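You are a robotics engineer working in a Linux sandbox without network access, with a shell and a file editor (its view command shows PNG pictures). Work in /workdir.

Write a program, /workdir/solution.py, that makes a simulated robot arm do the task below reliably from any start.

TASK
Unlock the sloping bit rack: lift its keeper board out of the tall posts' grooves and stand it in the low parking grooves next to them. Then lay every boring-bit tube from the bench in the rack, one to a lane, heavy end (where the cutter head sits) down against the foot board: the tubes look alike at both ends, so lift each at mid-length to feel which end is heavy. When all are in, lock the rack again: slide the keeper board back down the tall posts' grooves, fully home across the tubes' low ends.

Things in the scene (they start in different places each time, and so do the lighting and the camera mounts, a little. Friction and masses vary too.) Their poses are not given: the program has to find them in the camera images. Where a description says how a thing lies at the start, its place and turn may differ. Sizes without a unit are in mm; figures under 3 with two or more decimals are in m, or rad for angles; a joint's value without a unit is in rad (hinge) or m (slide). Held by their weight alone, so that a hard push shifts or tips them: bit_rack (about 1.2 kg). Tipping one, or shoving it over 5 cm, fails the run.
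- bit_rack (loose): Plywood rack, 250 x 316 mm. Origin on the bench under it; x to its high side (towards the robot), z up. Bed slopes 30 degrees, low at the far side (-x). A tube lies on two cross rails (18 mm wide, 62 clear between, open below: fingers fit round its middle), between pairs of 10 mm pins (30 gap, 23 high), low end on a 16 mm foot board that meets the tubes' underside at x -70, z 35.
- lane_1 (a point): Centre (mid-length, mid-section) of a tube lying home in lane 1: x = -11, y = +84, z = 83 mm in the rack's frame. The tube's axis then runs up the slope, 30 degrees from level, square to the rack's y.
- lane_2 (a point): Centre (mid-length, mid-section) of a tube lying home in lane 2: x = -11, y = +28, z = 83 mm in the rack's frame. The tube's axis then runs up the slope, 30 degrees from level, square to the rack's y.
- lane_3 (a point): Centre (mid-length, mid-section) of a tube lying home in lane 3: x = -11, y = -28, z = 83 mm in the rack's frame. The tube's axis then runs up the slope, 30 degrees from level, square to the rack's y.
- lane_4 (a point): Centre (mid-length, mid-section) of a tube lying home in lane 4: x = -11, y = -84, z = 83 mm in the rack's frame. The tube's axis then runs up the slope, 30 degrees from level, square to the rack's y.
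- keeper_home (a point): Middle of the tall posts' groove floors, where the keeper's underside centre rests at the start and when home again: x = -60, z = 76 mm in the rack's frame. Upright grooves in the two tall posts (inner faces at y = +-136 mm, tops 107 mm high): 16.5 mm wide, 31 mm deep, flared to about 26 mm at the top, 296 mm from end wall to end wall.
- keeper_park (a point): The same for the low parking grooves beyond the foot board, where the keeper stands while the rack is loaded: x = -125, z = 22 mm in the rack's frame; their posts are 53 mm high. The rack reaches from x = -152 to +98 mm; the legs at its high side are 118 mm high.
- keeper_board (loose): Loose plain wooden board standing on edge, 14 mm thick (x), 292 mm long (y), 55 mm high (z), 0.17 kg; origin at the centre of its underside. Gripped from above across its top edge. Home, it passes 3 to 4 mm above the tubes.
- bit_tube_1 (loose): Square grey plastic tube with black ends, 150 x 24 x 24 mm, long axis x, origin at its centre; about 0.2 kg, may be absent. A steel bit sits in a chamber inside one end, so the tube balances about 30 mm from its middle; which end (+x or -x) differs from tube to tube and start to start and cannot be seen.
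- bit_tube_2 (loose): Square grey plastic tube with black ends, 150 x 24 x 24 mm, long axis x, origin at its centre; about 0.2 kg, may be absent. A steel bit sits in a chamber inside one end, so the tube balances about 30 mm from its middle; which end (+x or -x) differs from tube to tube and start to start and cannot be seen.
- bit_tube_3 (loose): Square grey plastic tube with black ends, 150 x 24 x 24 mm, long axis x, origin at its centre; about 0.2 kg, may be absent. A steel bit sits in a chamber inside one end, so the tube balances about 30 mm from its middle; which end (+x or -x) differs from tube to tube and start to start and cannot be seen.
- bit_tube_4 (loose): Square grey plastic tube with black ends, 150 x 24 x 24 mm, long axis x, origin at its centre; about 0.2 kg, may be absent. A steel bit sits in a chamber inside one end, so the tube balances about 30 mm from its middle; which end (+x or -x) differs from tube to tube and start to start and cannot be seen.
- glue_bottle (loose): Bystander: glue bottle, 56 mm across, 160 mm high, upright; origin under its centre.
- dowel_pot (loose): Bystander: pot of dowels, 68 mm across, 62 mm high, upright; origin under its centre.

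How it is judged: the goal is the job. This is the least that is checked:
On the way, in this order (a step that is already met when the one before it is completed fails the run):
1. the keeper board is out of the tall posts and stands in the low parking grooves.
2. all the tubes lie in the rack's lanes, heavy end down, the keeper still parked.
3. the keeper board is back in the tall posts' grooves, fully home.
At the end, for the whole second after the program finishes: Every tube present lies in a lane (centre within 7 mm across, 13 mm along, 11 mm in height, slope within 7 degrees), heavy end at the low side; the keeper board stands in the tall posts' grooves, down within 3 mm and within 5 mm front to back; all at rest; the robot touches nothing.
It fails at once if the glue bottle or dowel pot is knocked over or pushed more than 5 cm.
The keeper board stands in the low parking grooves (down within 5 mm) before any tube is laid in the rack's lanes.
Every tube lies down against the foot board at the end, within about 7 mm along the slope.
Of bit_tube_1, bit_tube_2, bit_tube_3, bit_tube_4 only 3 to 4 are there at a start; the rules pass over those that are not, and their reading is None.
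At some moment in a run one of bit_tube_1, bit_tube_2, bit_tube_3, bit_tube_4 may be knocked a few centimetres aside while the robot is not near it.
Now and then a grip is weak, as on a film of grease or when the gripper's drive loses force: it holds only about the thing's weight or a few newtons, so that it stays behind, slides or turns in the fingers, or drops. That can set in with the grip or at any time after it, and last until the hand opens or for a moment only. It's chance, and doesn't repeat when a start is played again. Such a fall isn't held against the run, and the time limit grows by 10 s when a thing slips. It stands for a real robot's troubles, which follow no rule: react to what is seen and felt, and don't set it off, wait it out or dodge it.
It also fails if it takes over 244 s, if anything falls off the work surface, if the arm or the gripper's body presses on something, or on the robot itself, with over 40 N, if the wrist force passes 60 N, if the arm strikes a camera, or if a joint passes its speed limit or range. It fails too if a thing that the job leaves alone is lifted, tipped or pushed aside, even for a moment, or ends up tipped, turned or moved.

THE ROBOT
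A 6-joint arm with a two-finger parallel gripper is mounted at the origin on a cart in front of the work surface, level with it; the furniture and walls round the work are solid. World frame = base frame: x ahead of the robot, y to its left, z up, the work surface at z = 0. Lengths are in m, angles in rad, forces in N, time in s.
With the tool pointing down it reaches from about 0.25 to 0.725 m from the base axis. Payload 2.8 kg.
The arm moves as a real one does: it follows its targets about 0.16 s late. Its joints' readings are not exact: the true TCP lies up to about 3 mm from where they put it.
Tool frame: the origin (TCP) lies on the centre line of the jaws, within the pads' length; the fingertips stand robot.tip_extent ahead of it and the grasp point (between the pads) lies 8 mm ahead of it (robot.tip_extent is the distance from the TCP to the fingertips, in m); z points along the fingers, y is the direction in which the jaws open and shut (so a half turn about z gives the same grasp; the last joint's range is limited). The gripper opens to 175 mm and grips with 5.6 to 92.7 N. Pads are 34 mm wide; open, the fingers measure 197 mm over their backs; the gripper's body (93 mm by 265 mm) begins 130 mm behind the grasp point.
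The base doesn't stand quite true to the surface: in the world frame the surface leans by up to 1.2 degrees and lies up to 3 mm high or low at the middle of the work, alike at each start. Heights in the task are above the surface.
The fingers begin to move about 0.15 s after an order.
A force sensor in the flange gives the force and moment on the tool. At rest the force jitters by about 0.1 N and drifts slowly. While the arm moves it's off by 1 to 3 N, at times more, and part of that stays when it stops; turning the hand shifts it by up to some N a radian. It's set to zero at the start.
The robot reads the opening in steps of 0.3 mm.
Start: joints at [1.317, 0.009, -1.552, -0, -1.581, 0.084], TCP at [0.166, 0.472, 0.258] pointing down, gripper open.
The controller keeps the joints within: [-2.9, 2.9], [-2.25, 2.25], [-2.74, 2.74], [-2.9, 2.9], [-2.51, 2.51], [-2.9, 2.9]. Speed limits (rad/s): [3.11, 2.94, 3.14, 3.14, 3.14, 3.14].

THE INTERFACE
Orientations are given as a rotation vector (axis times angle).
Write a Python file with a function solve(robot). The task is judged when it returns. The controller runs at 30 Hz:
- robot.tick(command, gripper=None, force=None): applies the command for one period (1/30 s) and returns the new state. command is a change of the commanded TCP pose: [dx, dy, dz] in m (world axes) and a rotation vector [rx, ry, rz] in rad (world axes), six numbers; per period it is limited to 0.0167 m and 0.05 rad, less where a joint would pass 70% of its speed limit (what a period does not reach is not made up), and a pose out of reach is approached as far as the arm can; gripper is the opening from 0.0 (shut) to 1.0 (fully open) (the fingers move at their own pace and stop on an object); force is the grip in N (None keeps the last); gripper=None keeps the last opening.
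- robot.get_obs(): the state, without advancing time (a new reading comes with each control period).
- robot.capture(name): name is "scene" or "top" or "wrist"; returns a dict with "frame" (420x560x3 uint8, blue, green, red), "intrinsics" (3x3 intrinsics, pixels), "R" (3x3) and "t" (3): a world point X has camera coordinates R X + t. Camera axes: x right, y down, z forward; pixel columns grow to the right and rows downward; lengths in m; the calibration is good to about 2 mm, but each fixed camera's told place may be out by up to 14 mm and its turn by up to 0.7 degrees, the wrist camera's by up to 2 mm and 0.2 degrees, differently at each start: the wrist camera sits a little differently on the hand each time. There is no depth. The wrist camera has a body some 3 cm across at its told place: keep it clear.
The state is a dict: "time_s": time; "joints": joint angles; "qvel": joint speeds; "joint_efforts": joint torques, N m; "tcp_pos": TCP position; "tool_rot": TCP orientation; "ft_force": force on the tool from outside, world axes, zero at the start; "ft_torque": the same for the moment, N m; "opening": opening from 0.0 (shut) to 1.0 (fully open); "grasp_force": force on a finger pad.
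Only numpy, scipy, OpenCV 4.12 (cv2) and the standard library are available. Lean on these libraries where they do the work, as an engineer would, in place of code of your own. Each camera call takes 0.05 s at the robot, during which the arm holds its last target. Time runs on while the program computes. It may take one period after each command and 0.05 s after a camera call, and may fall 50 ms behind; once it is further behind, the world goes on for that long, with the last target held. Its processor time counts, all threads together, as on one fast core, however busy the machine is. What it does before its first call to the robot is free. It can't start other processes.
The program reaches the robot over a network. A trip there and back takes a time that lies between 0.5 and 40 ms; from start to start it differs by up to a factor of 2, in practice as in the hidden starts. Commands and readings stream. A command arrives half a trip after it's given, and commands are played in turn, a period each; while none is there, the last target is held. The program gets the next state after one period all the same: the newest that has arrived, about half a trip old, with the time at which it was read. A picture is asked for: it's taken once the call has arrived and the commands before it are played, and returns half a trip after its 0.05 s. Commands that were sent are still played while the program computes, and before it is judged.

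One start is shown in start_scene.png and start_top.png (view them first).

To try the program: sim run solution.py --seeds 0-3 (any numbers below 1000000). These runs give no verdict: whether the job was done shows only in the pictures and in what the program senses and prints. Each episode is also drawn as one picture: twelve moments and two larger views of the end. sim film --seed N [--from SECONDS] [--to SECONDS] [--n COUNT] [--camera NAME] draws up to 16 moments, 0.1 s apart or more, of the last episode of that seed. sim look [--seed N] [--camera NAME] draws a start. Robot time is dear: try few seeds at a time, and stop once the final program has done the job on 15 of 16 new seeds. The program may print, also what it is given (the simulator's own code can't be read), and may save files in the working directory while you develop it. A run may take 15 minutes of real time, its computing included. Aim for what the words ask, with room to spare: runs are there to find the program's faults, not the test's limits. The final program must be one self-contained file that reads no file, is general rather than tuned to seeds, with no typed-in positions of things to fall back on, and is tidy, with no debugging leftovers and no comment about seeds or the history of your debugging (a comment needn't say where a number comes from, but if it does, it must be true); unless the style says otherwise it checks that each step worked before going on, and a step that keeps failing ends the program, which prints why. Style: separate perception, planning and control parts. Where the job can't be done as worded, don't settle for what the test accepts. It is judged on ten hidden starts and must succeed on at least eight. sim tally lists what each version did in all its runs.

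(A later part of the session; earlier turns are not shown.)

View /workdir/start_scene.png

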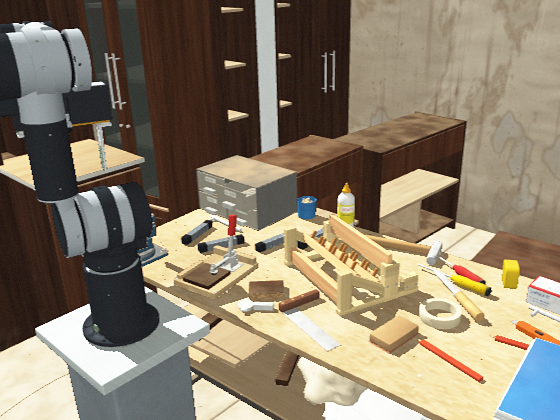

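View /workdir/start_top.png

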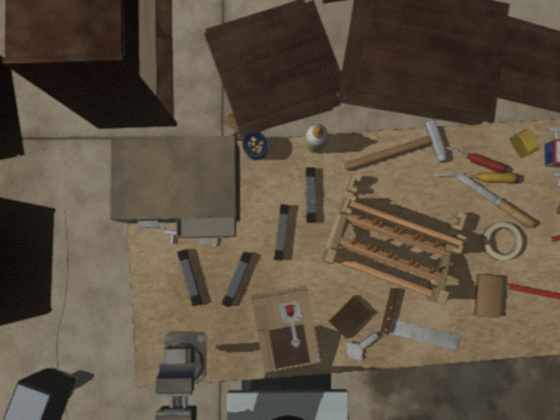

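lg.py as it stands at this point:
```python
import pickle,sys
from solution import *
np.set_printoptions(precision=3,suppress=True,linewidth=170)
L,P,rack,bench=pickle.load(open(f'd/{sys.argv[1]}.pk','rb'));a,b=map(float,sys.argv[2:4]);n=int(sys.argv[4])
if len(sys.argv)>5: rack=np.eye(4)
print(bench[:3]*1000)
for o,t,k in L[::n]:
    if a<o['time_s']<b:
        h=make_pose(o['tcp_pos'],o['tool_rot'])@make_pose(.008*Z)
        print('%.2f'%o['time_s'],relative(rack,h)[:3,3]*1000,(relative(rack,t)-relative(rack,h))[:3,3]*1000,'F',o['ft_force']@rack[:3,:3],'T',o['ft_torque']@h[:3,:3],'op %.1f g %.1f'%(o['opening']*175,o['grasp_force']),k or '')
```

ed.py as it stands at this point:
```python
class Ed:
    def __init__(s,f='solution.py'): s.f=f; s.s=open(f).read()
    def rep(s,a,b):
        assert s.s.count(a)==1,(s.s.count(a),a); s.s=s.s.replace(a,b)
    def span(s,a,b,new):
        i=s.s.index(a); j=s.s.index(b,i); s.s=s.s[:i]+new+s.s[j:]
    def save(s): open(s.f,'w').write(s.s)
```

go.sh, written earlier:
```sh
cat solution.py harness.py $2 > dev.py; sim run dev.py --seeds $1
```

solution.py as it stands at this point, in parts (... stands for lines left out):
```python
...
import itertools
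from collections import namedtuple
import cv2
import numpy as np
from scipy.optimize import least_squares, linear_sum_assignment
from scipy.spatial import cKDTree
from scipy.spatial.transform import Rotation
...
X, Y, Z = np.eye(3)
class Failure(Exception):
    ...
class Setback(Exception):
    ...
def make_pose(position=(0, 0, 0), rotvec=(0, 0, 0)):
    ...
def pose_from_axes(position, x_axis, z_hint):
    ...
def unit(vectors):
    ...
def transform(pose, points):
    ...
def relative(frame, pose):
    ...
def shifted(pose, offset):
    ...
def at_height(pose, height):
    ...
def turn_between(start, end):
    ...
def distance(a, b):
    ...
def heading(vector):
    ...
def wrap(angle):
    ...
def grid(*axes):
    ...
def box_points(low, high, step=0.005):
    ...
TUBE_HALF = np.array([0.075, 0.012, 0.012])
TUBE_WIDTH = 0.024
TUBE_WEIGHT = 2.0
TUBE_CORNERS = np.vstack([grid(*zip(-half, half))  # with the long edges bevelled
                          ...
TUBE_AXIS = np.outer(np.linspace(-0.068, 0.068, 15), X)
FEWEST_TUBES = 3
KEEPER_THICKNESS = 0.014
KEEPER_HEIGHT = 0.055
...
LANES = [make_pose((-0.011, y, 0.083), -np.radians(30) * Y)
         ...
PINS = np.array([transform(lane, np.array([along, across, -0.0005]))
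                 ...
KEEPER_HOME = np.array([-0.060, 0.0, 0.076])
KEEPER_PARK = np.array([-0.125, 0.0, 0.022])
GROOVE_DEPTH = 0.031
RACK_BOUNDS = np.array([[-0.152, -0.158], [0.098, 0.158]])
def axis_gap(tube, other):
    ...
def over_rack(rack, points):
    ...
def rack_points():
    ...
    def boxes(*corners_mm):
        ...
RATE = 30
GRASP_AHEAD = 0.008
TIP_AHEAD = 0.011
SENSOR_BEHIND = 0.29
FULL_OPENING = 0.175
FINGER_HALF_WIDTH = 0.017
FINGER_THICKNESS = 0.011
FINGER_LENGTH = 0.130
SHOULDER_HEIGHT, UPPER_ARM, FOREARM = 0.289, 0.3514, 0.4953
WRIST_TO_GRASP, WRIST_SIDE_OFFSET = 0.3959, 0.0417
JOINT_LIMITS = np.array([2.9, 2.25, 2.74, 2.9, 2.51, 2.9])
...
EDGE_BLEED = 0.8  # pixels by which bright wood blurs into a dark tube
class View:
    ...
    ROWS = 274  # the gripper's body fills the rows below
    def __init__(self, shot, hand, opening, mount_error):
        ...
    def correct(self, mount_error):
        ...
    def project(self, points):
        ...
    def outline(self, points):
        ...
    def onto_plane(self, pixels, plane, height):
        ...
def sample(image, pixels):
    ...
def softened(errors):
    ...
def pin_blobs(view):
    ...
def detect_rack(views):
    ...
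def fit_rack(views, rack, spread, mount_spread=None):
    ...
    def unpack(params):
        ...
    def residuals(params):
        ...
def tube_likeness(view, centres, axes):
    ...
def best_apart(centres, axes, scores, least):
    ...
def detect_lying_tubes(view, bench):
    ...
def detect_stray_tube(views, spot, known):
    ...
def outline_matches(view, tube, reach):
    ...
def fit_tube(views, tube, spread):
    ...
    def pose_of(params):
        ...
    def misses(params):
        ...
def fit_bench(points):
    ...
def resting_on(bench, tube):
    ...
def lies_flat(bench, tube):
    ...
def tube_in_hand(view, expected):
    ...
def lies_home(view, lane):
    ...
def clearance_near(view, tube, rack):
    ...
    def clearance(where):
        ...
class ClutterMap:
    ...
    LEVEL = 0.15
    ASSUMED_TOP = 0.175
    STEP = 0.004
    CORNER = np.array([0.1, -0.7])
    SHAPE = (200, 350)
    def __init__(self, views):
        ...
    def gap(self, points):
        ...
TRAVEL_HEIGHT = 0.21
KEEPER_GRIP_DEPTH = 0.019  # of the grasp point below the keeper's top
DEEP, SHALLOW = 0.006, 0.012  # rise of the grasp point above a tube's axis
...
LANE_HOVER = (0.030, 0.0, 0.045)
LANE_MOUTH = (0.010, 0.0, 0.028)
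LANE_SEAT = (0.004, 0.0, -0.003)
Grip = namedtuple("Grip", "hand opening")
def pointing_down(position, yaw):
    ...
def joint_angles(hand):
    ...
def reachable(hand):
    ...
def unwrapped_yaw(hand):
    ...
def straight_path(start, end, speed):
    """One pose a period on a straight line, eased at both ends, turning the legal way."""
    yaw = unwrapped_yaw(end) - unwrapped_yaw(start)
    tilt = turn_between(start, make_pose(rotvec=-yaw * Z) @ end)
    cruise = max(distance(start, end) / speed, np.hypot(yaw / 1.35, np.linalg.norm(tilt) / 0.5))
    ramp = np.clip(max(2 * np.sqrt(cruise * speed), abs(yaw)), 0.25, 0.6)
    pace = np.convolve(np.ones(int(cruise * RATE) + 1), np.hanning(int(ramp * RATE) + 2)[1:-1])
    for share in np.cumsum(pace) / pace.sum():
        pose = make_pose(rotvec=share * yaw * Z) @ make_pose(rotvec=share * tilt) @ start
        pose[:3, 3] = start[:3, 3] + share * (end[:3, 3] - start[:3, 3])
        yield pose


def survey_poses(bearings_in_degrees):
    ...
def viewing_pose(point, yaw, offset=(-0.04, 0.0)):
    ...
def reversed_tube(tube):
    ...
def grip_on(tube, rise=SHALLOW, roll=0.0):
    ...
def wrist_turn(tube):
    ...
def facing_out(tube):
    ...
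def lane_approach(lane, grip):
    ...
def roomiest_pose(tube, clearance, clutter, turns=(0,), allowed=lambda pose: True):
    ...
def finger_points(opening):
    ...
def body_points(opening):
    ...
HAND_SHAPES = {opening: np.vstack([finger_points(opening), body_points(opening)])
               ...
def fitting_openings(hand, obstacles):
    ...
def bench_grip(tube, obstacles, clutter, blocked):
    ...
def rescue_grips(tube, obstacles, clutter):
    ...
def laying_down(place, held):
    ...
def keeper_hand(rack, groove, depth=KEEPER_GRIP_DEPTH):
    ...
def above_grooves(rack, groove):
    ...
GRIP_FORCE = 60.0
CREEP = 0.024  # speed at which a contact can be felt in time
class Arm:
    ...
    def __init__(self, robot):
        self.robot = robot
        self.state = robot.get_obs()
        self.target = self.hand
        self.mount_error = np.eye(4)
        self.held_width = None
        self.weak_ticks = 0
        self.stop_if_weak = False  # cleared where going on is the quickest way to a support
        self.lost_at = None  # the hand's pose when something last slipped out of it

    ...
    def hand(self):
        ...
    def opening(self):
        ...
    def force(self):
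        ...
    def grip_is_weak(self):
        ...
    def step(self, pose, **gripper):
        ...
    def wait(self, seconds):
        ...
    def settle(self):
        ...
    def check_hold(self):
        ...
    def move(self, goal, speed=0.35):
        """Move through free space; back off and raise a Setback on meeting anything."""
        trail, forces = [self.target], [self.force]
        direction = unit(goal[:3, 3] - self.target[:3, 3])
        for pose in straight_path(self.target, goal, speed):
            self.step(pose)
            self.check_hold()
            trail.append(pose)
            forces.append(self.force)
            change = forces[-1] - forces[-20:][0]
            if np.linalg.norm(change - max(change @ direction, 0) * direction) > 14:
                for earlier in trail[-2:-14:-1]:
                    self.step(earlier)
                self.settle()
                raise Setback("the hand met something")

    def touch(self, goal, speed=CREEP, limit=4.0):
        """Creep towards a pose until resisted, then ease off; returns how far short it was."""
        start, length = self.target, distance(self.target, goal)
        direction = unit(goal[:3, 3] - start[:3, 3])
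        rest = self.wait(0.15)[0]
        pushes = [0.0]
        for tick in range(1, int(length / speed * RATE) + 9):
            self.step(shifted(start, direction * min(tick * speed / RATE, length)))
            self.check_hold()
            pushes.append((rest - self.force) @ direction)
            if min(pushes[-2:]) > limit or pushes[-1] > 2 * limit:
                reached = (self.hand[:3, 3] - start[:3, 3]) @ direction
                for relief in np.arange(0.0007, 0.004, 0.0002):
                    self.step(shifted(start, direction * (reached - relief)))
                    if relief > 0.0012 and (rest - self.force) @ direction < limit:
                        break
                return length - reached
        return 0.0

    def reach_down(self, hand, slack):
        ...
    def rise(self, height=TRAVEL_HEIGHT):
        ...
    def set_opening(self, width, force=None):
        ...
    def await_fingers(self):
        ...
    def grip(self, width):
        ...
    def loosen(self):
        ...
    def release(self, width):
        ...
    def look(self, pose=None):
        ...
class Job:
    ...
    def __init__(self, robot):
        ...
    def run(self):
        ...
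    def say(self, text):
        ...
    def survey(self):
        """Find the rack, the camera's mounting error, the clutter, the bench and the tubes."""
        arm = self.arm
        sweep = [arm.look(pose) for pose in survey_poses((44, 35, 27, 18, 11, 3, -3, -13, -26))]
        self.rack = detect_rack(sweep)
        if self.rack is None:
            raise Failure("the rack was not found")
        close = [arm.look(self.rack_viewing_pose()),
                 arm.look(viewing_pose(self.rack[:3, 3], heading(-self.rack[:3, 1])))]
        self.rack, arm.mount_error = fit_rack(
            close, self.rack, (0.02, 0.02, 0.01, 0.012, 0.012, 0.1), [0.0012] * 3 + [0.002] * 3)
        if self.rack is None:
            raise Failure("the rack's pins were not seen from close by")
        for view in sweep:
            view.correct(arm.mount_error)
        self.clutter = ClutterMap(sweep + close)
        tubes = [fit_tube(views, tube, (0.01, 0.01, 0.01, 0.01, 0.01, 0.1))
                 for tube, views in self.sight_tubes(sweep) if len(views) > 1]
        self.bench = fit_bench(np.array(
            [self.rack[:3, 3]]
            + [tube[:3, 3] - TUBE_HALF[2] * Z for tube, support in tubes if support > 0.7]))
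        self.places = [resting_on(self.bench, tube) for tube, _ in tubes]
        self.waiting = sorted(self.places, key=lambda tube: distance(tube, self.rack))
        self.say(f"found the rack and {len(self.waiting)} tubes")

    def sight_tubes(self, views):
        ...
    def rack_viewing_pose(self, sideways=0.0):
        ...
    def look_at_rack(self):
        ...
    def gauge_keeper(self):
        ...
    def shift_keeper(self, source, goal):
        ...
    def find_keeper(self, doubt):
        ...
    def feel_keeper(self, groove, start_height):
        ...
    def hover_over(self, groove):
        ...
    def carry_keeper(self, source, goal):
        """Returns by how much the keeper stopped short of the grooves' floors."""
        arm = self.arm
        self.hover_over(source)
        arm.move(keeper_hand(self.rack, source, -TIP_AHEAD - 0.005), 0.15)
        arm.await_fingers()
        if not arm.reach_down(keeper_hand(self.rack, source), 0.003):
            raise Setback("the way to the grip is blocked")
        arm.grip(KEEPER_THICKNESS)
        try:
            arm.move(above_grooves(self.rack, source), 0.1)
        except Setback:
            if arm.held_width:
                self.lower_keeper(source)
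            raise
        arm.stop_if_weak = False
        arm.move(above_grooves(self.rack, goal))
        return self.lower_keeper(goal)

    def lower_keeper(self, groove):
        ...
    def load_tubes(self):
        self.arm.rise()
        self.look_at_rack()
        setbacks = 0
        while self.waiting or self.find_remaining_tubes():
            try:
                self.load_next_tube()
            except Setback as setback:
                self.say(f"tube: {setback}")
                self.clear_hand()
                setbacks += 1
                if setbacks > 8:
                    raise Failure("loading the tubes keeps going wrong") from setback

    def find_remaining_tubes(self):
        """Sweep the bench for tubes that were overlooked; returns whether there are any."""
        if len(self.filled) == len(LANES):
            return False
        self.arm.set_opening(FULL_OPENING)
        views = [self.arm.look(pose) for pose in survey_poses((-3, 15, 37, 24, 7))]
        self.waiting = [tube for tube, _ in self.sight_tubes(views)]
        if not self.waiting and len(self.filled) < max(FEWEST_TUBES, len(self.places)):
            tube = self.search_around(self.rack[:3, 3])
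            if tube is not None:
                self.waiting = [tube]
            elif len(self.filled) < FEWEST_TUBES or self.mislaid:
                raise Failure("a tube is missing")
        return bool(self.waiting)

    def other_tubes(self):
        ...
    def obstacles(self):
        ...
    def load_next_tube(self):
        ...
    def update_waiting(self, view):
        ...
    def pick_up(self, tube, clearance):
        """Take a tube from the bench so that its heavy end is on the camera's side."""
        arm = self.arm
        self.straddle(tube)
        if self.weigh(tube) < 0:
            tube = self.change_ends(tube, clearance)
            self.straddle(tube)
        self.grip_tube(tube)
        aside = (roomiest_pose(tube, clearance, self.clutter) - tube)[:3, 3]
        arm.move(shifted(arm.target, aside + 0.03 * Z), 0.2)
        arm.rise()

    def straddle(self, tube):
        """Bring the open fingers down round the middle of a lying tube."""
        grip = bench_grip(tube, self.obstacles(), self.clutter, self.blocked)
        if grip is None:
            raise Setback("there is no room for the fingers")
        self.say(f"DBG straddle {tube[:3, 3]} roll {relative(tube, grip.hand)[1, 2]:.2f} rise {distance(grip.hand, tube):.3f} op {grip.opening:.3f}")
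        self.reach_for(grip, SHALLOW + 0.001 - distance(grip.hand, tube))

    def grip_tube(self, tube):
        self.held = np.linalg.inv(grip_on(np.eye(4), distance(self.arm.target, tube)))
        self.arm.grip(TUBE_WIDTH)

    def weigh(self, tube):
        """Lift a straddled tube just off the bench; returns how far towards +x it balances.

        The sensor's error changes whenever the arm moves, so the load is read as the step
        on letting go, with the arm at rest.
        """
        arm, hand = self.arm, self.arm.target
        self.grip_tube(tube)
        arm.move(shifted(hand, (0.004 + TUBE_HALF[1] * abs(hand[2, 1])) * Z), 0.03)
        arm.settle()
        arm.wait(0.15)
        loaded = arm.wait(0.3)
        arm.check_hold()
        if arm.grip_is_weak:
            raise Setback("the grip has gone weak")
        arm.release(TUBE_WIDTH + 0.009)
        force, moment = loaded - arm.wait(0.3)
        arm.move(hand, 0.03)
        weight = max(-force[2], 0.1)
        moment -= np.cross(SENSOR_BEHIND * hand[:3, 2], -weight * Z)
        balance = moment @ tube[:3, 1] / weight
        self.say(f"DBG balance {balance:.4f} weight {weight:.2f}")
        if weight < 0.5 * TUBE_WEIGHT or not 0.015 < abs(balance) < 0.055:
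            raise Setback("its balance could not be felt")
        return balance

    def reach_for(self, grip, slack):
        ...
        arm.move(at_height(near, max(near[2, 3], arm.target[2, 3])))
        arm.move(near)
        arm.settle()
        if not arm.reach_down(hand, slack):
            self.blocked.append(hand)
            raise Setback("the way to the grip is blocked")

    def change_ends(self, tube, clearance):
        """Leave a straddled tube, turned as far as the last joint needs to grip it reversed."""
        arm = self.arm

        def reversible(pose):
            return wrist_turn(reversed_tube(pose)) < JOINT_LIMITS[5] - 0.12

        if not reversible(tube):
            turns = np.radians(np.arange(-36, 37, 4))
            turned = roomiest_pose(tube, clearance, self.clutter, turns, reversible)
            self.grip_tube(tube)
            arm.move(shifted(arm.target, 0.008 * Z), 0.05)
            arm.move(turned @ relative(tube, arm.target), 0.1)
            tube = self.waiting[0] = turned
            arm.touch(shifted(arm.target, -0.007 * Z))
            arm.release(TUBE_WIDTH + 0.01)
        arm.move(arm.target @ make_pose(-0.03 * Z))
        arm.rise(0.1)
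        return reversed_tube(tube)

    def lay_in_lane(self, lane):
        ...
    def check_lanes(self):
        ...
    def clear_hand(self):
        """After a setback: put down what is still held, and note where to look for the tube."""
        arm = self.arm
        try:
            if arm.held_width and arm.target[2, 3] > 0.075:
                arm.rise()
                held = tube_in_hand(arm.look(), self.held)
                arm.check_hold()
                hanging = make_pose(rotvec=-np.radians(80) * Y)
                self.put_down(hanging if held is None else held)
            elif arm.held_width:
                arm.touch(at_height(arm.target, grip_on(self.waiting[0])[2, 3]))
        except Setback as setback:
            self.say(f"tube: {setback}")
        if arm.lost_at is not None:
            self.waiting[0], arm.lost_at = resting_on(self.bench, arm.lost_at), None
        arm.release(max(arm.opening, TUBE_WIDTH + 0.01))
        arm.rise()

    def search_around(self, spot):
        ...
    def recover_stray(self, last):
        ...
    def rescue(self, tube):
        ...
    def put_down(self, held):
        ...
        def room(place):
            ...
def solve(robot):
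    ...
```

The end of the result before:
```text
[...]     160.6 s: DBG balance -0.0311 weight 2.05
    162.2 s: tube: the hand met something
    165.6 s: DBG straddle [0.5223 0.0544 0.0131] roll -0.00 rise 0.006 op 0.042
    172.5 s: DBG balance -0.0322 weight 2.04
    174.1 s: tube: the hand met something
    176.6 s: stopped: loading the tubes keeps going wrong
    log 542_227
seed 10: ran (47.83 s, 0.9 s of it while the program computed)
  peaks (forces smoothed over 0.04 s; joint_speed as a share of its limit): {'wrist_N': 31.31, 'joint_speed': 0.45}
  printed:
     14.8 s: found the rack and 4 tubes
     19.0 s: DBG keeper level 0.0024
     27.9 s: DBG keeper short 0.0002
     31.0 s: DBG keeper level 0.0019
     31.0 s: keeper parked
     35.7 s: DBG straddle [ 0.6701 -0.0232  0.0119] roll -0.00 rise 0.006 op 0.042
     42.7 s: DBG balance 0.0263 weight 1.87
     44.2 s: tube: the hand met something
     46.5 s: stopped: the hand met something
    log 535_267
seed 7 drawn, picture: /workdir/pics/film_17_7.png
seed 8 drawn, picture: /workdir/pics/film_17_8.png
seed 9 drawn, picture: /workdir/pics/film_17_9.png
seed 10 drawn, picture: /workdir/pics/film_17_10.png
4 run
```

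```bash
cd /workdir; sed -i 's/precision=3/precision=2/' lg.py; python3 lg.py 542_227 76.6 78.7 2 w;  python3 lg.py 535_267 43.3 46.5 3 w;python3 lg.py 531_265 44.8 45.4 1 w;  python3 lg.py 540_241 41.9 43.4 2 w
```

```text
[[1000.      0.     -0.63  522.6 ]
 [   0.    999.94   10.92   86.71]
 [   0.63  -10.92  999.94    0.73]]
76.61 [520.67  53.34  24.11] [-0.36 -0.28 -0.92] F [-2.46 -2.6  -0.54] T [ 0.02  0.04 -0.06] op 32.9 g 0.0 
76.67 [520.68  53.34  24.11] [-0.37 -0.29 -1.37] F [-2.2  -2.44 -0.96] T [ 0.01  0.03 -0.06] op 32.9 g 0.0 
76.74 [520.68  53.34  24.11] [-0.37 -0.29 -2.57] F [-2.53 -2.58 -0.76] T [ 0.01  0.03 -0.06] op 32.9 g 0.0 
76.81 [520.68  53.35  24.11] [-0.37 -0.29 -4.03] F [-2.23 -2.06 -0.53] T [ 0.02  0.03 -0.06] op 32.9 g 0.0 
76.88 [520.71  53.35  24.11] [-0.4  -0.29 -4.85] F [-2.57 -2.57 -0.64] T [ 0.01 -0.02 -0.06] op 32.9 g 0.0 
76.94 [521.53  53.51  23.91] [-1.22 -0.46 -4.81] F [-2.34 -2.19 -0.6 ] T [ 0.01  0.03 -0.07] op 32.9 g 0.0 {'gripper': 0.0, 'force': 15}
77.01 [522.09  53.62  23.25] [-1.78 -0.57 -4.16] F [-1.71 -2.52  0.96] T [ 0.02  0.05 -0.06] op 32.9 g 0.0 
77.08 [521.8   53.57  22.26] [-1.5  -0.51 -3.17] F [-2.18 -2.35 -0.34] T [ 0.01  0.04 -0.06] op 32.9 g 0.0 
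77.14 [521.3   53.45  21.36] [-0.99 -0.39 -2.27] F [-1.87 -4.16  0.86] T [-0.51 -0.   -0.11] op 24.4 g 1.1 
77.21 [521.31  53.45  21.32] [-1.   -0.39 -2.23] F [-2.72 -2.73 13.23] T [-0.06 -0.22 -0.08] op 23.9 g 15.0 
77.28 [521.31  53.45  21.32] [-1.01 -0.4  -2.23] F [-2.88 -2.82 13.26] T [-0.08 -0.21 -0.08] op 23.9 g 15.0 
77.34 [521.32  53.45  21.33] [-1.01 -0.39 -2.24] F [-3.21 -3.16 14.51] T [-0.11 -0.24  0.07] op 23.7 g 59.9 {'gripper': 0.0, 'force': 60.0}
77.41 [521.32  53.45  21.33] [-1.01 -0.39 -2.24] F [-3.12 -2.97 13.98] T [-0.15 -0.26  0.08] op 23.7 g 59.9 
77.47 [521.32  53.44  21.33] [-1.01 -0.38 -2.24] F [-2.94 -2.89 14.24] T [-0.15 -0.27  0.08] op 23.7 g 59.9 
77.54 [521.31  53.44  21.33] [-1.   -0.39 -2.24] F [-2.99 -2.87 14.05] T [-0.15 -0.27  0.09] op 23.7 g 59.9 
77.61 [521.32  53.44  21.33] [-1.01 -0.39 -2.24] F [-3.09 -2.77 14.33] T [-0.15 -0.26  0.08] op 23.7 g 59.9 
77.67 [521.32  53.44  21.33] [-1.01 -0.38 -2.24] F [-2.85 -3.12 14.09] T [-0.15 -0.26  0.08] op 23.7 g 59.9 
77.74 [521.32  53.44  21.33] [-1.01 -0.38 -1.92] F [-3.26 -2.96 13.75] T [-0.15 -0.27  0.08] op 23.7 g 59.9 
77.81 [521.32  53.44  21.33] [-1.01 -0.39 -0.32] F [-2.88 -3.19 14.17] T [-0.15 -0.26  0.09] op 23.7 g 59.9 
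77.88 [521.32  53.44  21.33] [-1.01 -0.39  2.5 ] F [-3.2  -3.03 14.04] T [-0.15 -0.27  0.09] op 23.7 g 59.9 
77.94 [521.26  53.46  21.36] [-0.95 -0.4   4.81] F [-0.79 -1.98  1.09] T [-0.05  0.39 -0.06] op 23.7 g 59.9 
78.01 [519.91  53.2   21.81] [ 0.4  -0.14  5.23] F [-2.76 -2.97 -3.02] T [ 0.01  0.08 -0.06] op 23.7 g 59.9 
78.08 [518.83  52.98  23.  ] [1.48 0.08 3.18] F [-2.2  -2.08 -2.62] T [ 0.02  0.04 -0.05] op 23.7 g 59.9 
78.14 [519.28  53.06  24.31] [ 1.02 -0.01 -0.47] F [-2.1  -2.1  -2.43] T [ 0.01  0.1  -0.05] op 23.7 g 59.9 
78.21 [519.53  53.11  24.57] [ 0.78 -0.06 -3.56] F [-3.14 -2.01 -3.45] T [ 0.01  0.03 -0.06] op 23.7 g 59.9 
78.28 [519.7   53.15  24.56] [ 0.61 -0.09 -5.15] F [-3.54 -2.06 -3.64] T [ 0.02 -0.01 -0.05] op 23.7 g 59.9 
78.34 [521.1   53.42  24.11] [-0.79 -0.37 -5.01] F [-1.48 -1.97 -2.24] T [-0.    0.15 -0.05] op 23.7 g 59.9 
78.41 [521.88  53.58  23.14] [-1.57 -0.52 -4.05] F [-1.83 -1.71 -2.21] T [ 0.02  0.15 -0.04] op 23.7 g 59.9 
78.47 [521.64  53.54  22.03] [-1.33 -0.48 -2.93] F [-1.76 -1.87 -2.73] T [ 0.01  0.1  -0.05] op 23.7 g 59.9 
78.54 [521.31  53.47  21.34] [-1.   -0.42 -2.25] F [-2.1  -1.4   9.67] T [ 0.21  0.02 -0.04] op 23.7 g 59.9 
78.61 [521.31  53.47  21.34] [-1.   -0.41 -2.24] F [-2.69 -1.49 10.35] T [ 0.29 -0.14 -0.04] op 23.7 g 59.9 
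78.67 [521.3   53.47  21.33] [-0.99 -0.41 -2.24] F [-2.9  -1.29 10.78] T [ 0.28 -0.14 -0.04] op 23.7 g 59.9 
[[1000.      0.     -0.38  530.9 ]
 [   0.    999.94   11.     62.51]
 [   0.38  -11.    999.94   -1.08]]
43.38 [671.1  -22.95  20.75] [-1.04 -0.14 -2.84] F [-0.51 -1.04 13.4 ] T [-0.38 -0.48  0.  ] op 23.9 g 60.0 
43.48 [671.11 -22.95  20.75] [-1.06 -0.11 -2.75] F [-0.14 -0.77 13.61] T [-0.37 -0.48  0.  ] op 23.9 g 60.0 
43.58 [671.11 -22.96  20.75] [-1.5   0.92  0.6 ] F [-0.34 -1.01 13.69] T [-0.38 -0.49 -0.  ] op 23.9 g 60.0 
43.67 [670.91 -22.87  20.95] [-2.84  4.36 11.91] F [ 1.23  1.53 -4.23] T [ 0.08  0.04 -0.02] op 23.9 g 60.0 
43.77 [667.85 -21.69  26.27] [0.82 1.79 2.04] F [-0.77  0.72 -1.32] T [ 0.08 -0.21 -0.02] op 23.9 g 60.0 
43.88 [668.1  -20.78  29.07] [ 1.76 -1.85 -9.64] F [-1.38  0.07 -2.97] T [ 0.04 -0.35 -0.02] op 23.9 g 60.0 
43.98 [670.02 -20.68  25.4 ] [ 0.04 -2.41 -7.49] F [ 0.13  0.95 -2.61] T [-0.05 -0.02 -0.01] op 23.9 g 60.0 
44.08 [670.24 -20.9   20.89] [-0.18 -2.19 -2.98] F [ 0.27  1.44 -2.45] T [-0.03 -0.06 -0.  ] op 23.9 g 60.0 
44.17 [670.36 -21.01  20.7 ] [-0.3  -2.08 -2.79] F [-2.71  6.93 27.56] T [ 1.58 -0.08  0.02] op 23.7 g 60.0 
44.27 [670.36 -21.02  20.7 ] [0. 0. 0.] F [-2.61  6.87 27.61] T [ 1.59 -0.08  0.04] op 23.7 g 60.0 
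44.38 [670.57 -21.28  19.95] [-0.2   0.27  0.75] F [-0.15  1.7   2.68] T [ 0.29 -0.05 -0.01] op 23.9 g 24.3 
44.48 [670.67 -21.59  19.76] [-0.31  0.58 -0.71] F [-0.22  2.14  2.77] T [ 0.35 -0.06 -0.  ] op 23.9 g 23.9 
44.58 [670.82 -22.05  18.52] [-0.46  1.04 -0.07] F [0.34 2.43 2.71] T [ 0.34  0.06 -0.01] op 23.9 g 23.9 
44.67 [670.47 -22.43  16.97] [-0.11  1.42  0.88] F [0.74 2.57 2.56] T [ 0.32  0.08 -0.02] op 23.9 g 23.9 
44.77 [670.27 -22.66  16.01] [0.09 1.64 1.24] F [0.84 2.5  3.1 ] T [ 0.32  0.04 -0.02] op 23.9 g 23.9 
44.88 [670.22 -22.77  15.39] [0.14 1.76 1.25] F [-0.    2.68  7.19] T [ 0.44 -0.08 -0.03] op 23.9 g 26.0 
44.98 [670.44 -22.88  15.38] [-0.08  1.86  0.67] F [0.03 1.85 7.98] T [ 0.24 -0.21 -0.03] op 23.9 g 24.1 {'gripper': 0.1942857142857143, 'force': 60.0}
45.08 [670.75 -22.95  15.35] [-0.39  1.93  0.7 ] F [-0.44  1.69 11.61] T [ 0.28 -0.24 -0.02] op 23.9 g 24.4 
45.17 [671.55 -23.55  15.38] [-1.19  2.54  0.67] F [ 2.29 -5.45  8.47] T [-1.92 -0.27  0.02] op 30.3 g 4.2 
45.27 [671.89 -24.15  15.39] [-1.53  3.14  0.65] F [ 3.19 -6.08  8.42] T [-1.95 -0.1   0.03] op 33.4 g 4.1 
45.38 [671.96 -24.32  15.41] [-1.6   3.31  0.64] F [ 2.89 -5.54  8.57] T [-1.95 -0.08  0.03] op 33.9 g 4.1 
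45.48 [671.97 -24.34  15.4 ] [-1.6   3.33  0.65] F [ 2.91 -5.44  8.49] T [-1.95 -0.09  0.03] op 33.9 g 4.1 
45.58 [671.97 -24.34  15.41] [-1.61  3.33  1.27] F [ 3.24 -5.64  8.69] T [-1.95 -0.08  0.03] op 33.9 g 4.1 
45.67 [671.97 -24.35  15.4 ] [-1.61  3.33  6.06] F [ 3.38 -5.12  8.44] T [-1.91 -0.06  0.03] op 33.9 g 4.1 
45.77 [670.77 -24.24  15.65] [-0.41  3.23 19.42] F [ 1.73  1.8  -1.64] T [-0.04  0.07 -0.02] op 33.9 g 0.0 
45.88 [666.68 -24.    23.57] [ 3.68  2.99 35.45] F [-0.97  0.84 -4.09] T [ 0.03 -0.06 -0.02] op 33.9 g 0.0 
45.98 [670.11 -23.67  41.36] [ 0.26  2.66 -6.29] F [0.87 1.89 6.2 ] T [-0.03 -0.01 -0.  ] op 33.9 g 0.0 
46.08 [672.74 -23.57  40.74] [ -2.38   2.56 -19.27] F [1.03 0.75 3.23] T [-0.04  0.03 -0.  ] op 33.9 g 0.0 
46.17 [671.53 -23.58  27.26] [ -1.17   2.56 -10.59] F [ 1.62  0.8  -0.61] T [-0.02 -0.04 -0.04] op 33.9 g 0.0 
46.27 [669.15 -23.64  16.75] [ 1.21  2.63 -0.7 ] F [ 0.13  1.11 -0.57] T [-0.02 -0.07 -0.  ] op 33.9 g 0.0 
46.38 [669.02 -23.65  15.28] [1.34 2.63 0.76] F [-6.76  3.37 31.37] T [ 1.11 -1.5  -0.04] op 33.9 g 15.1 
46.48 [669.02 -23.65  15.28] [1.34 2.64 0.77] F [-6.65  3.25 30.98] T [ 1.1  -1.5  -0.05] op 33.9 g 15.2 
[[1000.      0.01   -1.05  534.65]
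 [   0.01  999.95   10.18   -7.57]
 [   1.05  -10.18  999.95    1.22]]
44.81 [635.27  -9.95  21.54] [-0.71 -0.28 -1.9 ] F [-3.63  6.96 14.82] T [-0.37 -0.43  0.06] op 24.4 g 59.3 
44.84 [635.27  -9.95  21.53] [-0.71 -0.28 -1.3 ] F [-3.43  6.87 14.71] T [-0.36 -0.42  0.06] op 24.4 g 59.3 
44.88 [635.27  -9.95  21.54] [-0.71 -0.28 -0.3 ] F [-3.63  6.67 14.89] T [-0.37 -0.42  0.06] op 24.4 g 59.3 
44.91 [635.27  -9.94  21.54] [-0.71 -0.29  1.04] F [-3.2   6.74 15.23] T [-0.36 -0.42  0.05] op 24.4 g 59.3 
44.94 [635.27  -9.95  21.54] [-0.71 -0.28  2.53] F [-3.45  7.06 14.93] T [-0.37 -0.42  0.06] op 24.4 g 59.3 
44.98 [635.26  -9.95  21.53] [-0.71 -0.28  3.87] F [-3.12  6.5  14.91] T [-0.37 -0.42  0.05] op 24.4 g 59.3 
45.01 [635.25  -9.96  21.58] [-0.69 -0.27  4.83] F [-0.85  5.91  8.09] T [-0.48  0.3   0.05] op 24.4 g 59.0 
45.04 [635.06  -9.9   21.65] [-0.51 -0.33  5.36] F [-0.78  7.96 -0.09] T [-0.14  0.22  0.07] op 24.4 g 58.7 
45.08 [634.39  -9.88  21.78] [ 0.17 -0.35  5.49] F [-1.25  7.61 -2.17] T [-0.27  0.1   0.05] op 24.4 g 58.6 
45.11 [633.59  -9.84  22.03] [ 0.96 -0.39  4.97] F [-1.98  6.93 -2.72] T [-0.29  0.02  0.06] op 24.4 g 58.6 
45.14 [633.11  -9.8   22.51] [ 1.45 -0.43  3.9 ] F [-1.78  7.16 -3.08] T [-0.27  0.01  0.05] op 24.4 g 58.6 
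45.17 [633.06  -9.78  23.11] [ 1.5  -0.45  2.3 ] F [-1.85  7.38 -1.51] T [-0.26  0.02  0.06] op 24.4 g 58.6 
45.21 [633.32  -9.78  23.67] [ 1.24 -0.45  0.39] F [-1.78  7.41 -1.76] T [-0.26  0.05  0.05] op 24.4 g 58.6 
45.24 [633.6   -9.79  24.02] [ 0.96 -0.45 -1.44] F [-1.74  6.57 -1.05] T [-0.25  0.11  0.05] op 24.4 g 58.6 
45.27 [633.62  -9.79  24.04] [ 0.94 -0.45 -2.8 ] F [-1.62  6.7  -2.4 ] T [-0.25  0.09  0.05] op 24.4 g 58.6 
45.31 [633.63  -9.78  24.04] [ 0.93 -0.45 -3.8 ] F [-1.82  6.96 -1.93] T [-0.25  0.1   0.04] op 24.4 g 58.6 
45.34 [633.64  -9.78  24.03] [ 0.91 -0.45 -4.39] F [-2.72  7.04 -2.64] T [-0.29 -0.02  0.05] op 24.4 g 58.6 
45.38 [634.07  -9.8   24.05] [ 0.49 -0.43 -4.67] F [-2.49  7.13 -2.26] T [-0.27  0.02  0.06] op 24.4 g 58.6 
[[1000.      0.01   -2.52  536.96]
 [   0.01  999.94   10.85   46.42]
 [   2.52  -10.85  999.94    0.49]]
41.96 [571.18 -17.36  23.74] [ 0.04 -0.21 -0.33] F [-0.44 -2.92 -2.59] T [-0.07 -0.06  0.03] op 23.9 g 60.0 
42.02 [571.23 -17.36  23.82] [-0.01 -0.2  -0.41] F [-0.48 -3.15 -2.78] T [-0.06 -0.06  0.02] op 23.9 g 60.0 
42.09 [571.27 -17.36  23.89] [-0.05 -0.2  -0.48] F [-0.37 -3.05 -2.8 ] T [-0.07 -0.07  0.03] op 23.9 g 60.0 
42.16 [571.29 -17.35  23.93] [-0.08 -0.21 -0.52] F [-0.41 -2.99 -2.66] T [-0.06 -0.06  0.02] op 23.9 g 60.0 
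42.23 [571.31 -17.36  23.96] [-0.1  -0.21 -0.55] F [ 0.01 -2.78 -2.86] T [-0.07 -0.06  0.02] op 23.9 g 60.0 
42.29 [571.32 -17.36  23.98] [-0.11 -0.21 -0.57] F [-0.43 -3.21 -2.75] T [-0.07 -0.07  0.02] op 23.9 g 60.0 
42.36 [571.39 -17.35  24.05] [-0.17 -0.21 -0.64] F [-0.46 -3.3  -0.62] T [-0.07 -0.    0.02] op 26.7 g 0.0 
42.42 [571.56 -17.34  24.23] [-0.34 -0.22 -0.82] F [-0.93 -3.09 -0.58] T [-0.07 -0.03  0.03] op 31.4 g 0.0 
42.49 [571.65 -17.34  24.34] [-0.43 -0.22 -0.93] F [-0.91 -3.02 -0.67] T [-0.07 -0.02  0.02] op 32.7 g 0.0 
42.56 [571.65 -17.34  24.35] [-0.44 -0.23 -0.94] F [-0.87 -2.7  -0.65] T [-0.07 -0.03  0.02] op 32.9 g 0.0 
42.62 [571.65 -17.34  24.35] [-0.44 -0.22 -0.94] F [-0.94 -2.7  -0.7 ] T [-0.06 -0.02  0.02] op 32.9 g 0.0 
42.69 [571.65 -17.34  24.35] [-0.44 -0.23 -0.94] F [-0.61 -3.34 -1.  ] T [-0.06 -0.03  0.02] op 32.9 g 0.0 
42.76 [571.65 -17.34  24.35] [-0.44 -0.22 -0.94] F [-0.86 -2.98 -0.57] T [-0.07 -0.03  0.02] op 32.9 g 0.0 
42.83 [571.65 -17.34  24.35] [-0.44 -0.23 -0.94] F [-0.59 -3.23 -0.53] T [-0.06 -0.03  0.02] op 32.9 g 0.0 
42.89 [571.65 -17.34  24.35] [-0.44 -0.23 -0.94] F [-0.69 -3.23 -0.88] T [-0.07 -0.03  0.02] op 32.9 g 0.0 
42.96 [571.66 -17.34  24.35] [-0.44 -0.23 -0.95] F [-0.81 -3.23 -0.89] T [-0.07 -0.02  0.02] op 32.9 g 0.0 
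43.02 [571.65 -17.34  24.35] [-0.44 -0.22 -0.97] F [-1.22 -3.01 -0.72] T [-0.06 -0.03  0.01] op 32.9 g 0.0 
43.09 [571.65 -17.34  24.35] [-0.44 -0.22 -1.42] F [-0.84 -2.9  -0.84] T [-0.07 -0.02  0.02] op 32.9 g 0.0 
43.16 [571.65 -17.34  24.35] [-0.44 -0.22 -2.62] F [-0.88 -2.91 -0.44] T [-0.07 -0.03  0.02] op 32.9 g 0.0 
43.23 [571.65 -17.34  24.35] [-0.44 -0.22 -4.08] F [-1.03 -2.67 -0.76] T [-0.07 -0.03  0.02] op 32.9 g 0.0 
43.29 [571.66 -17.34  24.35] [-0.44 -0.22 -4.91] F [-0.96 -2.85 -1.04] T [-0.07 -0.04  0.03] op 32.9 g 0.0 
43.36 [572.33 -17.3   24.24] [-1.12 -0.26 -4.96] F [-1.05 -2.63 -0.47] T [-0.06 -0.04  0.01] op 32.9 g 0.0 {'gripper': 0.0, 'force': 15}
```

```bash
cd /workdir; cat > e3.py <<'E'
from ed import Ed
e=Ed()
e.span('        trail, forces = [self.target]','    def touch(','''        trail, forces = [self.target], [self.force]
        for pose in straight_path(self.target, goal, speed):
            self.step(pose)
            self.check_hold()
            trail.append(pose)
            forces.append(self.force)
            # A quick change back towards the free reading is only a contact being left.
            if min(np.linalg.norm(self.force - earlier)
                   for earlier in (forces[-20:][0], self.free_force)) > 13:
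                self.back_off(trail)
                raise Setback("the hand met something")
        if distance(trail[0], goal) > 0.025:
            self.free_force = np.mean(forces[-5:], axis=0)

    def back_off(self, trail):
        """Retrace the commanded poses to a little before where the hand has got to."""
        travelled = distance(trail[0], self.hand)
        for pose in trail[-2:-16:-1]:
            self.step(pose)
            if distance(trail[0], pose) < travelled - 0.005:
                break
        self.settle()

''')
e.rep('''        self.mount_error = np.eye(4)
''','''        self.mount_error = np.eye(4)
        self.free_force = self.force  # the latest reading with nothing touched
''')
e.rep('''        arm.move(hand, 0.03)
''','')
e.rep('''        self.straddle(tube)
        if self.weigh(tube) < 0:
            tube = self.change_ends(tube, clearance)
            self.straddle(tube)
        self.grip_tube(tube)
''','''        hand = self.straddle(tube)
        if self.weigh(tube, hand) < 0:
            tube = self.change_ends(tube, hand, clearance)
            hand = self.straddle(tube)
        self.grip_tube(tube, hand)
''')
e.rep('middle of a lying tube."""','middle of a lying tube; returns the hand pose."""')
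e.span('''
    def grip_tube(''','''        """Lift a straddled''','''        return self.arm.target

    def grip_tube(self, tube, hand):
        if distance(self.arm.target, hand) > 0.001:
            self.arm.move(hand, 0.03)
            self.arm.settle()
        self.held = np.linalg.inv(grip_on(np.eye(4), distance(hand, tube)))
        self.arm.grip(TUBE_WIDTH)

    def weigh(self, tube, hand):
''')
e.rep('''        arm, hand = self.arm, self.arm.target
        self.grip_tube(tube)''','''        arm = self.arm
        self.grip_tube(tube, hand)''')
e.rep('def change_ends(self, tube, clearance)','def change_ends(self, tube, hand, clearance)')
e.rep('            self.grip_tube(tube)\n','            self.grip_tube(tube, hand)\n')
e.rep('0.015 < abs(balance)','0.013 < abs(balance)')
e.rep('''                arm.touch(at_height(arm.target, grip_on(self.waiting[0])[2, 3]))
''','''                lifted = (arm.target @ self.held - self.waiting[0])[2, 3]
                arm.touch(shifted(arm.target, -max(lifted - 0.001, 0) * Z))
''')
e.span('        setbacks = 0\n','    def find_remaining','''        setbacks, upset = 0, False
        while upset or self.waiting or self.find_remaining_tubes():
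            try:
                if upset:
                    self.clear_hand()
                    upset = False
                else:
                    self.load_next_tube()
            except Setback as setback:
                self.say(f"tube: {setback}")
                setbacks, upset = setbacks + 1, True
                if setbacks > 8:
                    raise Failure("loading the tubes keeps going wrong") from setback

''')
e.rep('norm(tilt) / 0.5)','norm(tilt) / 0.6)')
e.save()
E
python3 e3.py && sh go.sh 8-11
```

```text
seed 8: ran (148.72 s, 3.08 s of it while the program computed)
  peaks (forces smoothed over 0.04 s; joint_speed as a share of its limit): {'wrist_N': 22.1, 'joint_speed': 0.5}
  printed:
     15.0 s: found the rack and 3 tubes
     19.9 s: DBG keeper level 0.0012
     28.8 s: DBG keeper short 0.0002
     32.0 s: DBG keeper level 0.0008
     32.0 s: keeper parked
     36.7 s: DBG straddle [ 0.6347 -0.0097  0.0134] roll 0.10 rise 0.006 op 0.036
     43.7 s: DBG balance -0.0314 weight 2.12
     47.9 s: DBG straddle [ 0.6347 -0.0097  0.0134] roll -0.00 rise 0.012 op 0.042
     58.8 s: DBG held 0.0004 0.059
     67.8 s: tube laid in lane 4
     69.6 s: DBG straddle [0.5194 0.0709 0.0124] roll -0.00 rise 0.006 op 0.042
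     76.3 s: DBG balance 0.0222 weight 2.49
     80.9 s: DBG held -0.0012 0.054
     89.8 s: tube laid in lane 3
     92.1 s: DBG straddle [0.4518 0.1804 0.0112] roll -0.00 rise 0.006 op 0.042
     98.9 s: DBG balance 0.0215 weight 2.27
    100.4 s: tube: the grip has gone weak
    103.3 s: DBG straddle [0.4514 0.1806 0.0112] roll -0.00 rise 0.006 op 0.042
    110.0 s: DBG balance 0.0251 weight 2.05
    115.1 s: DBG held 0.0004 0.029
    124.2 s: tube laid in lane 2
    143.5 s: DBG keeper short 0.0009
    146.7 s: DBG keeper level 0.0012
    147.3 s: done: 3 tubes racked, keeper home
    log 531_265
seed 9: ran (174.8 s, 1.62 s of it while the program computed)
  peaks (forces smoothed over 0.04 s; joint_speed as a share of its limit): {'wrist_N': 20.08, 'joint_speed': 0.52}
  printed:
     15.0 s: found the rack and 4 tubes
     19.5 s: DBG keeper level 0.0008
     28.2 s: DBG keeper short 0.0009
     31.4 s: DBG keeper level 0.0011
     31.4 s: keeper parked
     36.1 s: DBG straddle [0.6596 0.0257 0.0135] roll 0.21 rise 0.012 op 0.042
     43.5 s: DBG balance -0.0366 weight 1.99
     48.1 s: DBG straddle [0.6596 0.0257 0.0135] roll -0.21 rise 0.012 op 0.042
     59.0 s: DBG held -0.0000 0.003
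     68.1 s: tube laid in lane 4
     69.9 s: DBG straddle [0.5201 0.053  0.0131] roll -0.00 rise 0.006 op 0.042
     76.4 s: DBG balance -0.0316 weight 2.25
     80.8 s: DBG straddle [0.5201 0.053  0.0131] roll -0.00 rise 0.006 op 0.042
     91.3 s: DBG held 0.0005 -0.002
    100.3 s: tube laid in lane 3
    102.4 s: DBG straddle [0.4207 0.2272 0.0111] roll -0.00 rise 0.006 op 0.042
    109.1 s: DBG balance -0.0318 weight 1.83
    113.7 s: DBG straddle [0.4207 0.2272 0.0111] roll -0.00 rise 0.006 op 0.042
    125.3 s: DBG held 0.0007 0.015
    134.4 s: tube laid in lane 2
    137.0 s: DBG straddle [0.4654 0.3577 0.0097] roll -0.00 rise 0.012 op 0.042
    143.5 s: DBG balance 0.0197 weight 2.62
    149.3 s: DBG held -0.0012 -0.015
    DBG flatter 2.0
    158.3 s: tube laid in lane 1
    169.6 s: DBG keeper short 0.0001
    172.8 s: DBG keeper level 0.0007
    173.4 s: done: 4 tubes racked, keeper home
    log 542_227
seed 10: ran (174.22 s, 1.12 s of it while the program computed)
  peaks (forces smoothed over 0.04 s; joint_speed as a share of its limit): {'wrist_N': 21.69, 'joint_speed': 0.53}
  printed:
     14.8 s: found the rack and 4 tubes
     19.0 s: DBG keeper level 0.0024
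     27.9 s: DBG keeper short 0.0002
     31.0 s: DBG keeper level 0.0020
     31.0 s: keeper parked
     35.6 s: DBG straddle [ 0.67   -0.0232  0.0119] roll -0.00 rise 0.006 op 0.042
     42.3 s: DBG balance 0.0275 weight 1.86
     46.7 s: DBG held -0.0024 0.033
    DBG flatter 1.0
     55.6 s: tube laid in lane 4
     57.3 s: DBG straddle [0.5834 0.047  0.0111] roll 0.21 rise 0.012 op 0.042
     64.7 s: DBG balance -0.0277 weight 2.73
     69.3 s: DBG straddle [0.5834 0.047  0.0111] roll -0.21 rise 0.012 op 0.042
     80.2 s: DBG held 0.0000 0.111
    DBG flatter 1.0
     88.9 s: tube laid in lane 3
     91.2 s: DBG straddle [0.4126 0.2301 0.009 ] roll -0.00 rise 0.006 op 0.042
    DBG regrip 96.025 0.023909197439121985 1.7084691300988197
     99.2 s: DBG balance -0.0365 weight 2.26
    103.5 s: DBG straddle [0.4126 0.2301 0.009 ] roll -0.00 rise 0.006 op 0.042
    115.4 s: DBG held 0.0010 0.025
    124.3 s: tube laid in lane 2
    126.9 s: DBG straddle [0.4516 0.3251 0.008 ] roll 0.21 rise 0.012 op 0.042
    DBG regrip 132.425 0.023909197439121985 1.6478161700069904
    135.6 s: DBG balance -0.0319 weight 1.65
    136.9 s: DBG straddle [0.4516 0.3251 0.008 ] roll -0.21 rise 0.012 op 0.042
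    148.8 s: DBG held -0.0009 0.058
    DBG flatter 1.0
    157.8 s: tube laid in lane 1
    169.1 s: DBG keeper short 0.0009
    172.2 s: DBG keeper level 0.0023
    172.8 s: done: 4 tubes racked, keeper home
    log 535_267
seed 11: ran (182.22 s, 2.42 s of it while the program computed)
  peaks (forces smoothed over 0.04 s; joint_speed as a share of its limit): {'wrist_N': 20.81, 'joint_speed': 0.52}
  printed:
     14.9 s: found the rack and 4 tubes
     19.7 s: DBG keeper level 0.0028
     28.5 s: DBG keeper short 0.0006
     31.6 s: DBG keeper level 0.0028
     31.6 s: keeper parked
     36.1 s: DBG straddle [ 0.6348 -0.0676  0.0134] roll -0.00 rise 0.006 op 0.042
     42.9 s: DBG balance -0.0315 weight 2.38
     47.2 s: DBG straddle [ 0.6348 -0.0676  0.0134] roll -0.00 rise 0.006 op 0.042
     58.4 s: DBG held 0.0004 0.067
    DBG flatter 1.0
     67.3 s: tube laid in lane 4
     69.1 s: DBG straddle [0.5804 0.0314 0.0124] roll 0.21 rise 0.012 op 0.042
     76.6 s: DBG balance -0.0277 weight 2.27
     81.1 s: DBG straddle [0.5804 0.0314 0.0124] roll -0.00 rise 0.012 op 0.042
     92.3 s: DBG held 0.0004 0.075
    DBG flatter 1.0
    101.0 s: tube laid in lane 3
    103.3 s: DBG straddle [0.4602 0.194  0.0107] roll -0.00 rise 0.006 op 0.042
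    110.1 s: DBG balance -0.0340 weight 1.90
    111.0 s: DBG straddle [0.4602 0.194  0.0107] roll -0.00 rise 0.006 op 0.042
    DBG regrip 117.6417 0.023909197439121985 1.4719415456056595
    DBG regrip 118.875 0.023909197439121985 19.718146920204163
    125.1 s: DBG held 0.0006 0.070
    133.9 s: tube laid in lane 2
    136.5 s: DBG straddle [0.4368 0.3356 0.0095] roll 0.21 rise 0.012 op 0.042
    144.2 s: DBG balance -0.0306 weight 2.19
    145.5 s: DBG straddle [0.4368 0.3356 0.0095] roll -0.21 rise 0.012 op 0.042
    157.3 s: DBG held -0.0012 0.154
    DBG flatter 1.0
    165.8 s: tube laid in lane 1
    177.1 s: DBG keeper short 0.0006
    180.2 s: DBG keeper level 0.0028
    180.8 s: done: 4 tubes racked, keeper home
    log 534_270
seed 8 drawn, picture: /workdir/pics/film_21_8.png
seed 9 drawn, picture: /workdir/pics/film_21_9.png
seed 10 drawn, picture: /workdir/pics/film_21_10.png
seed 11 drawn, picture: /workdir/pics/film_21_11.png
4 run
```

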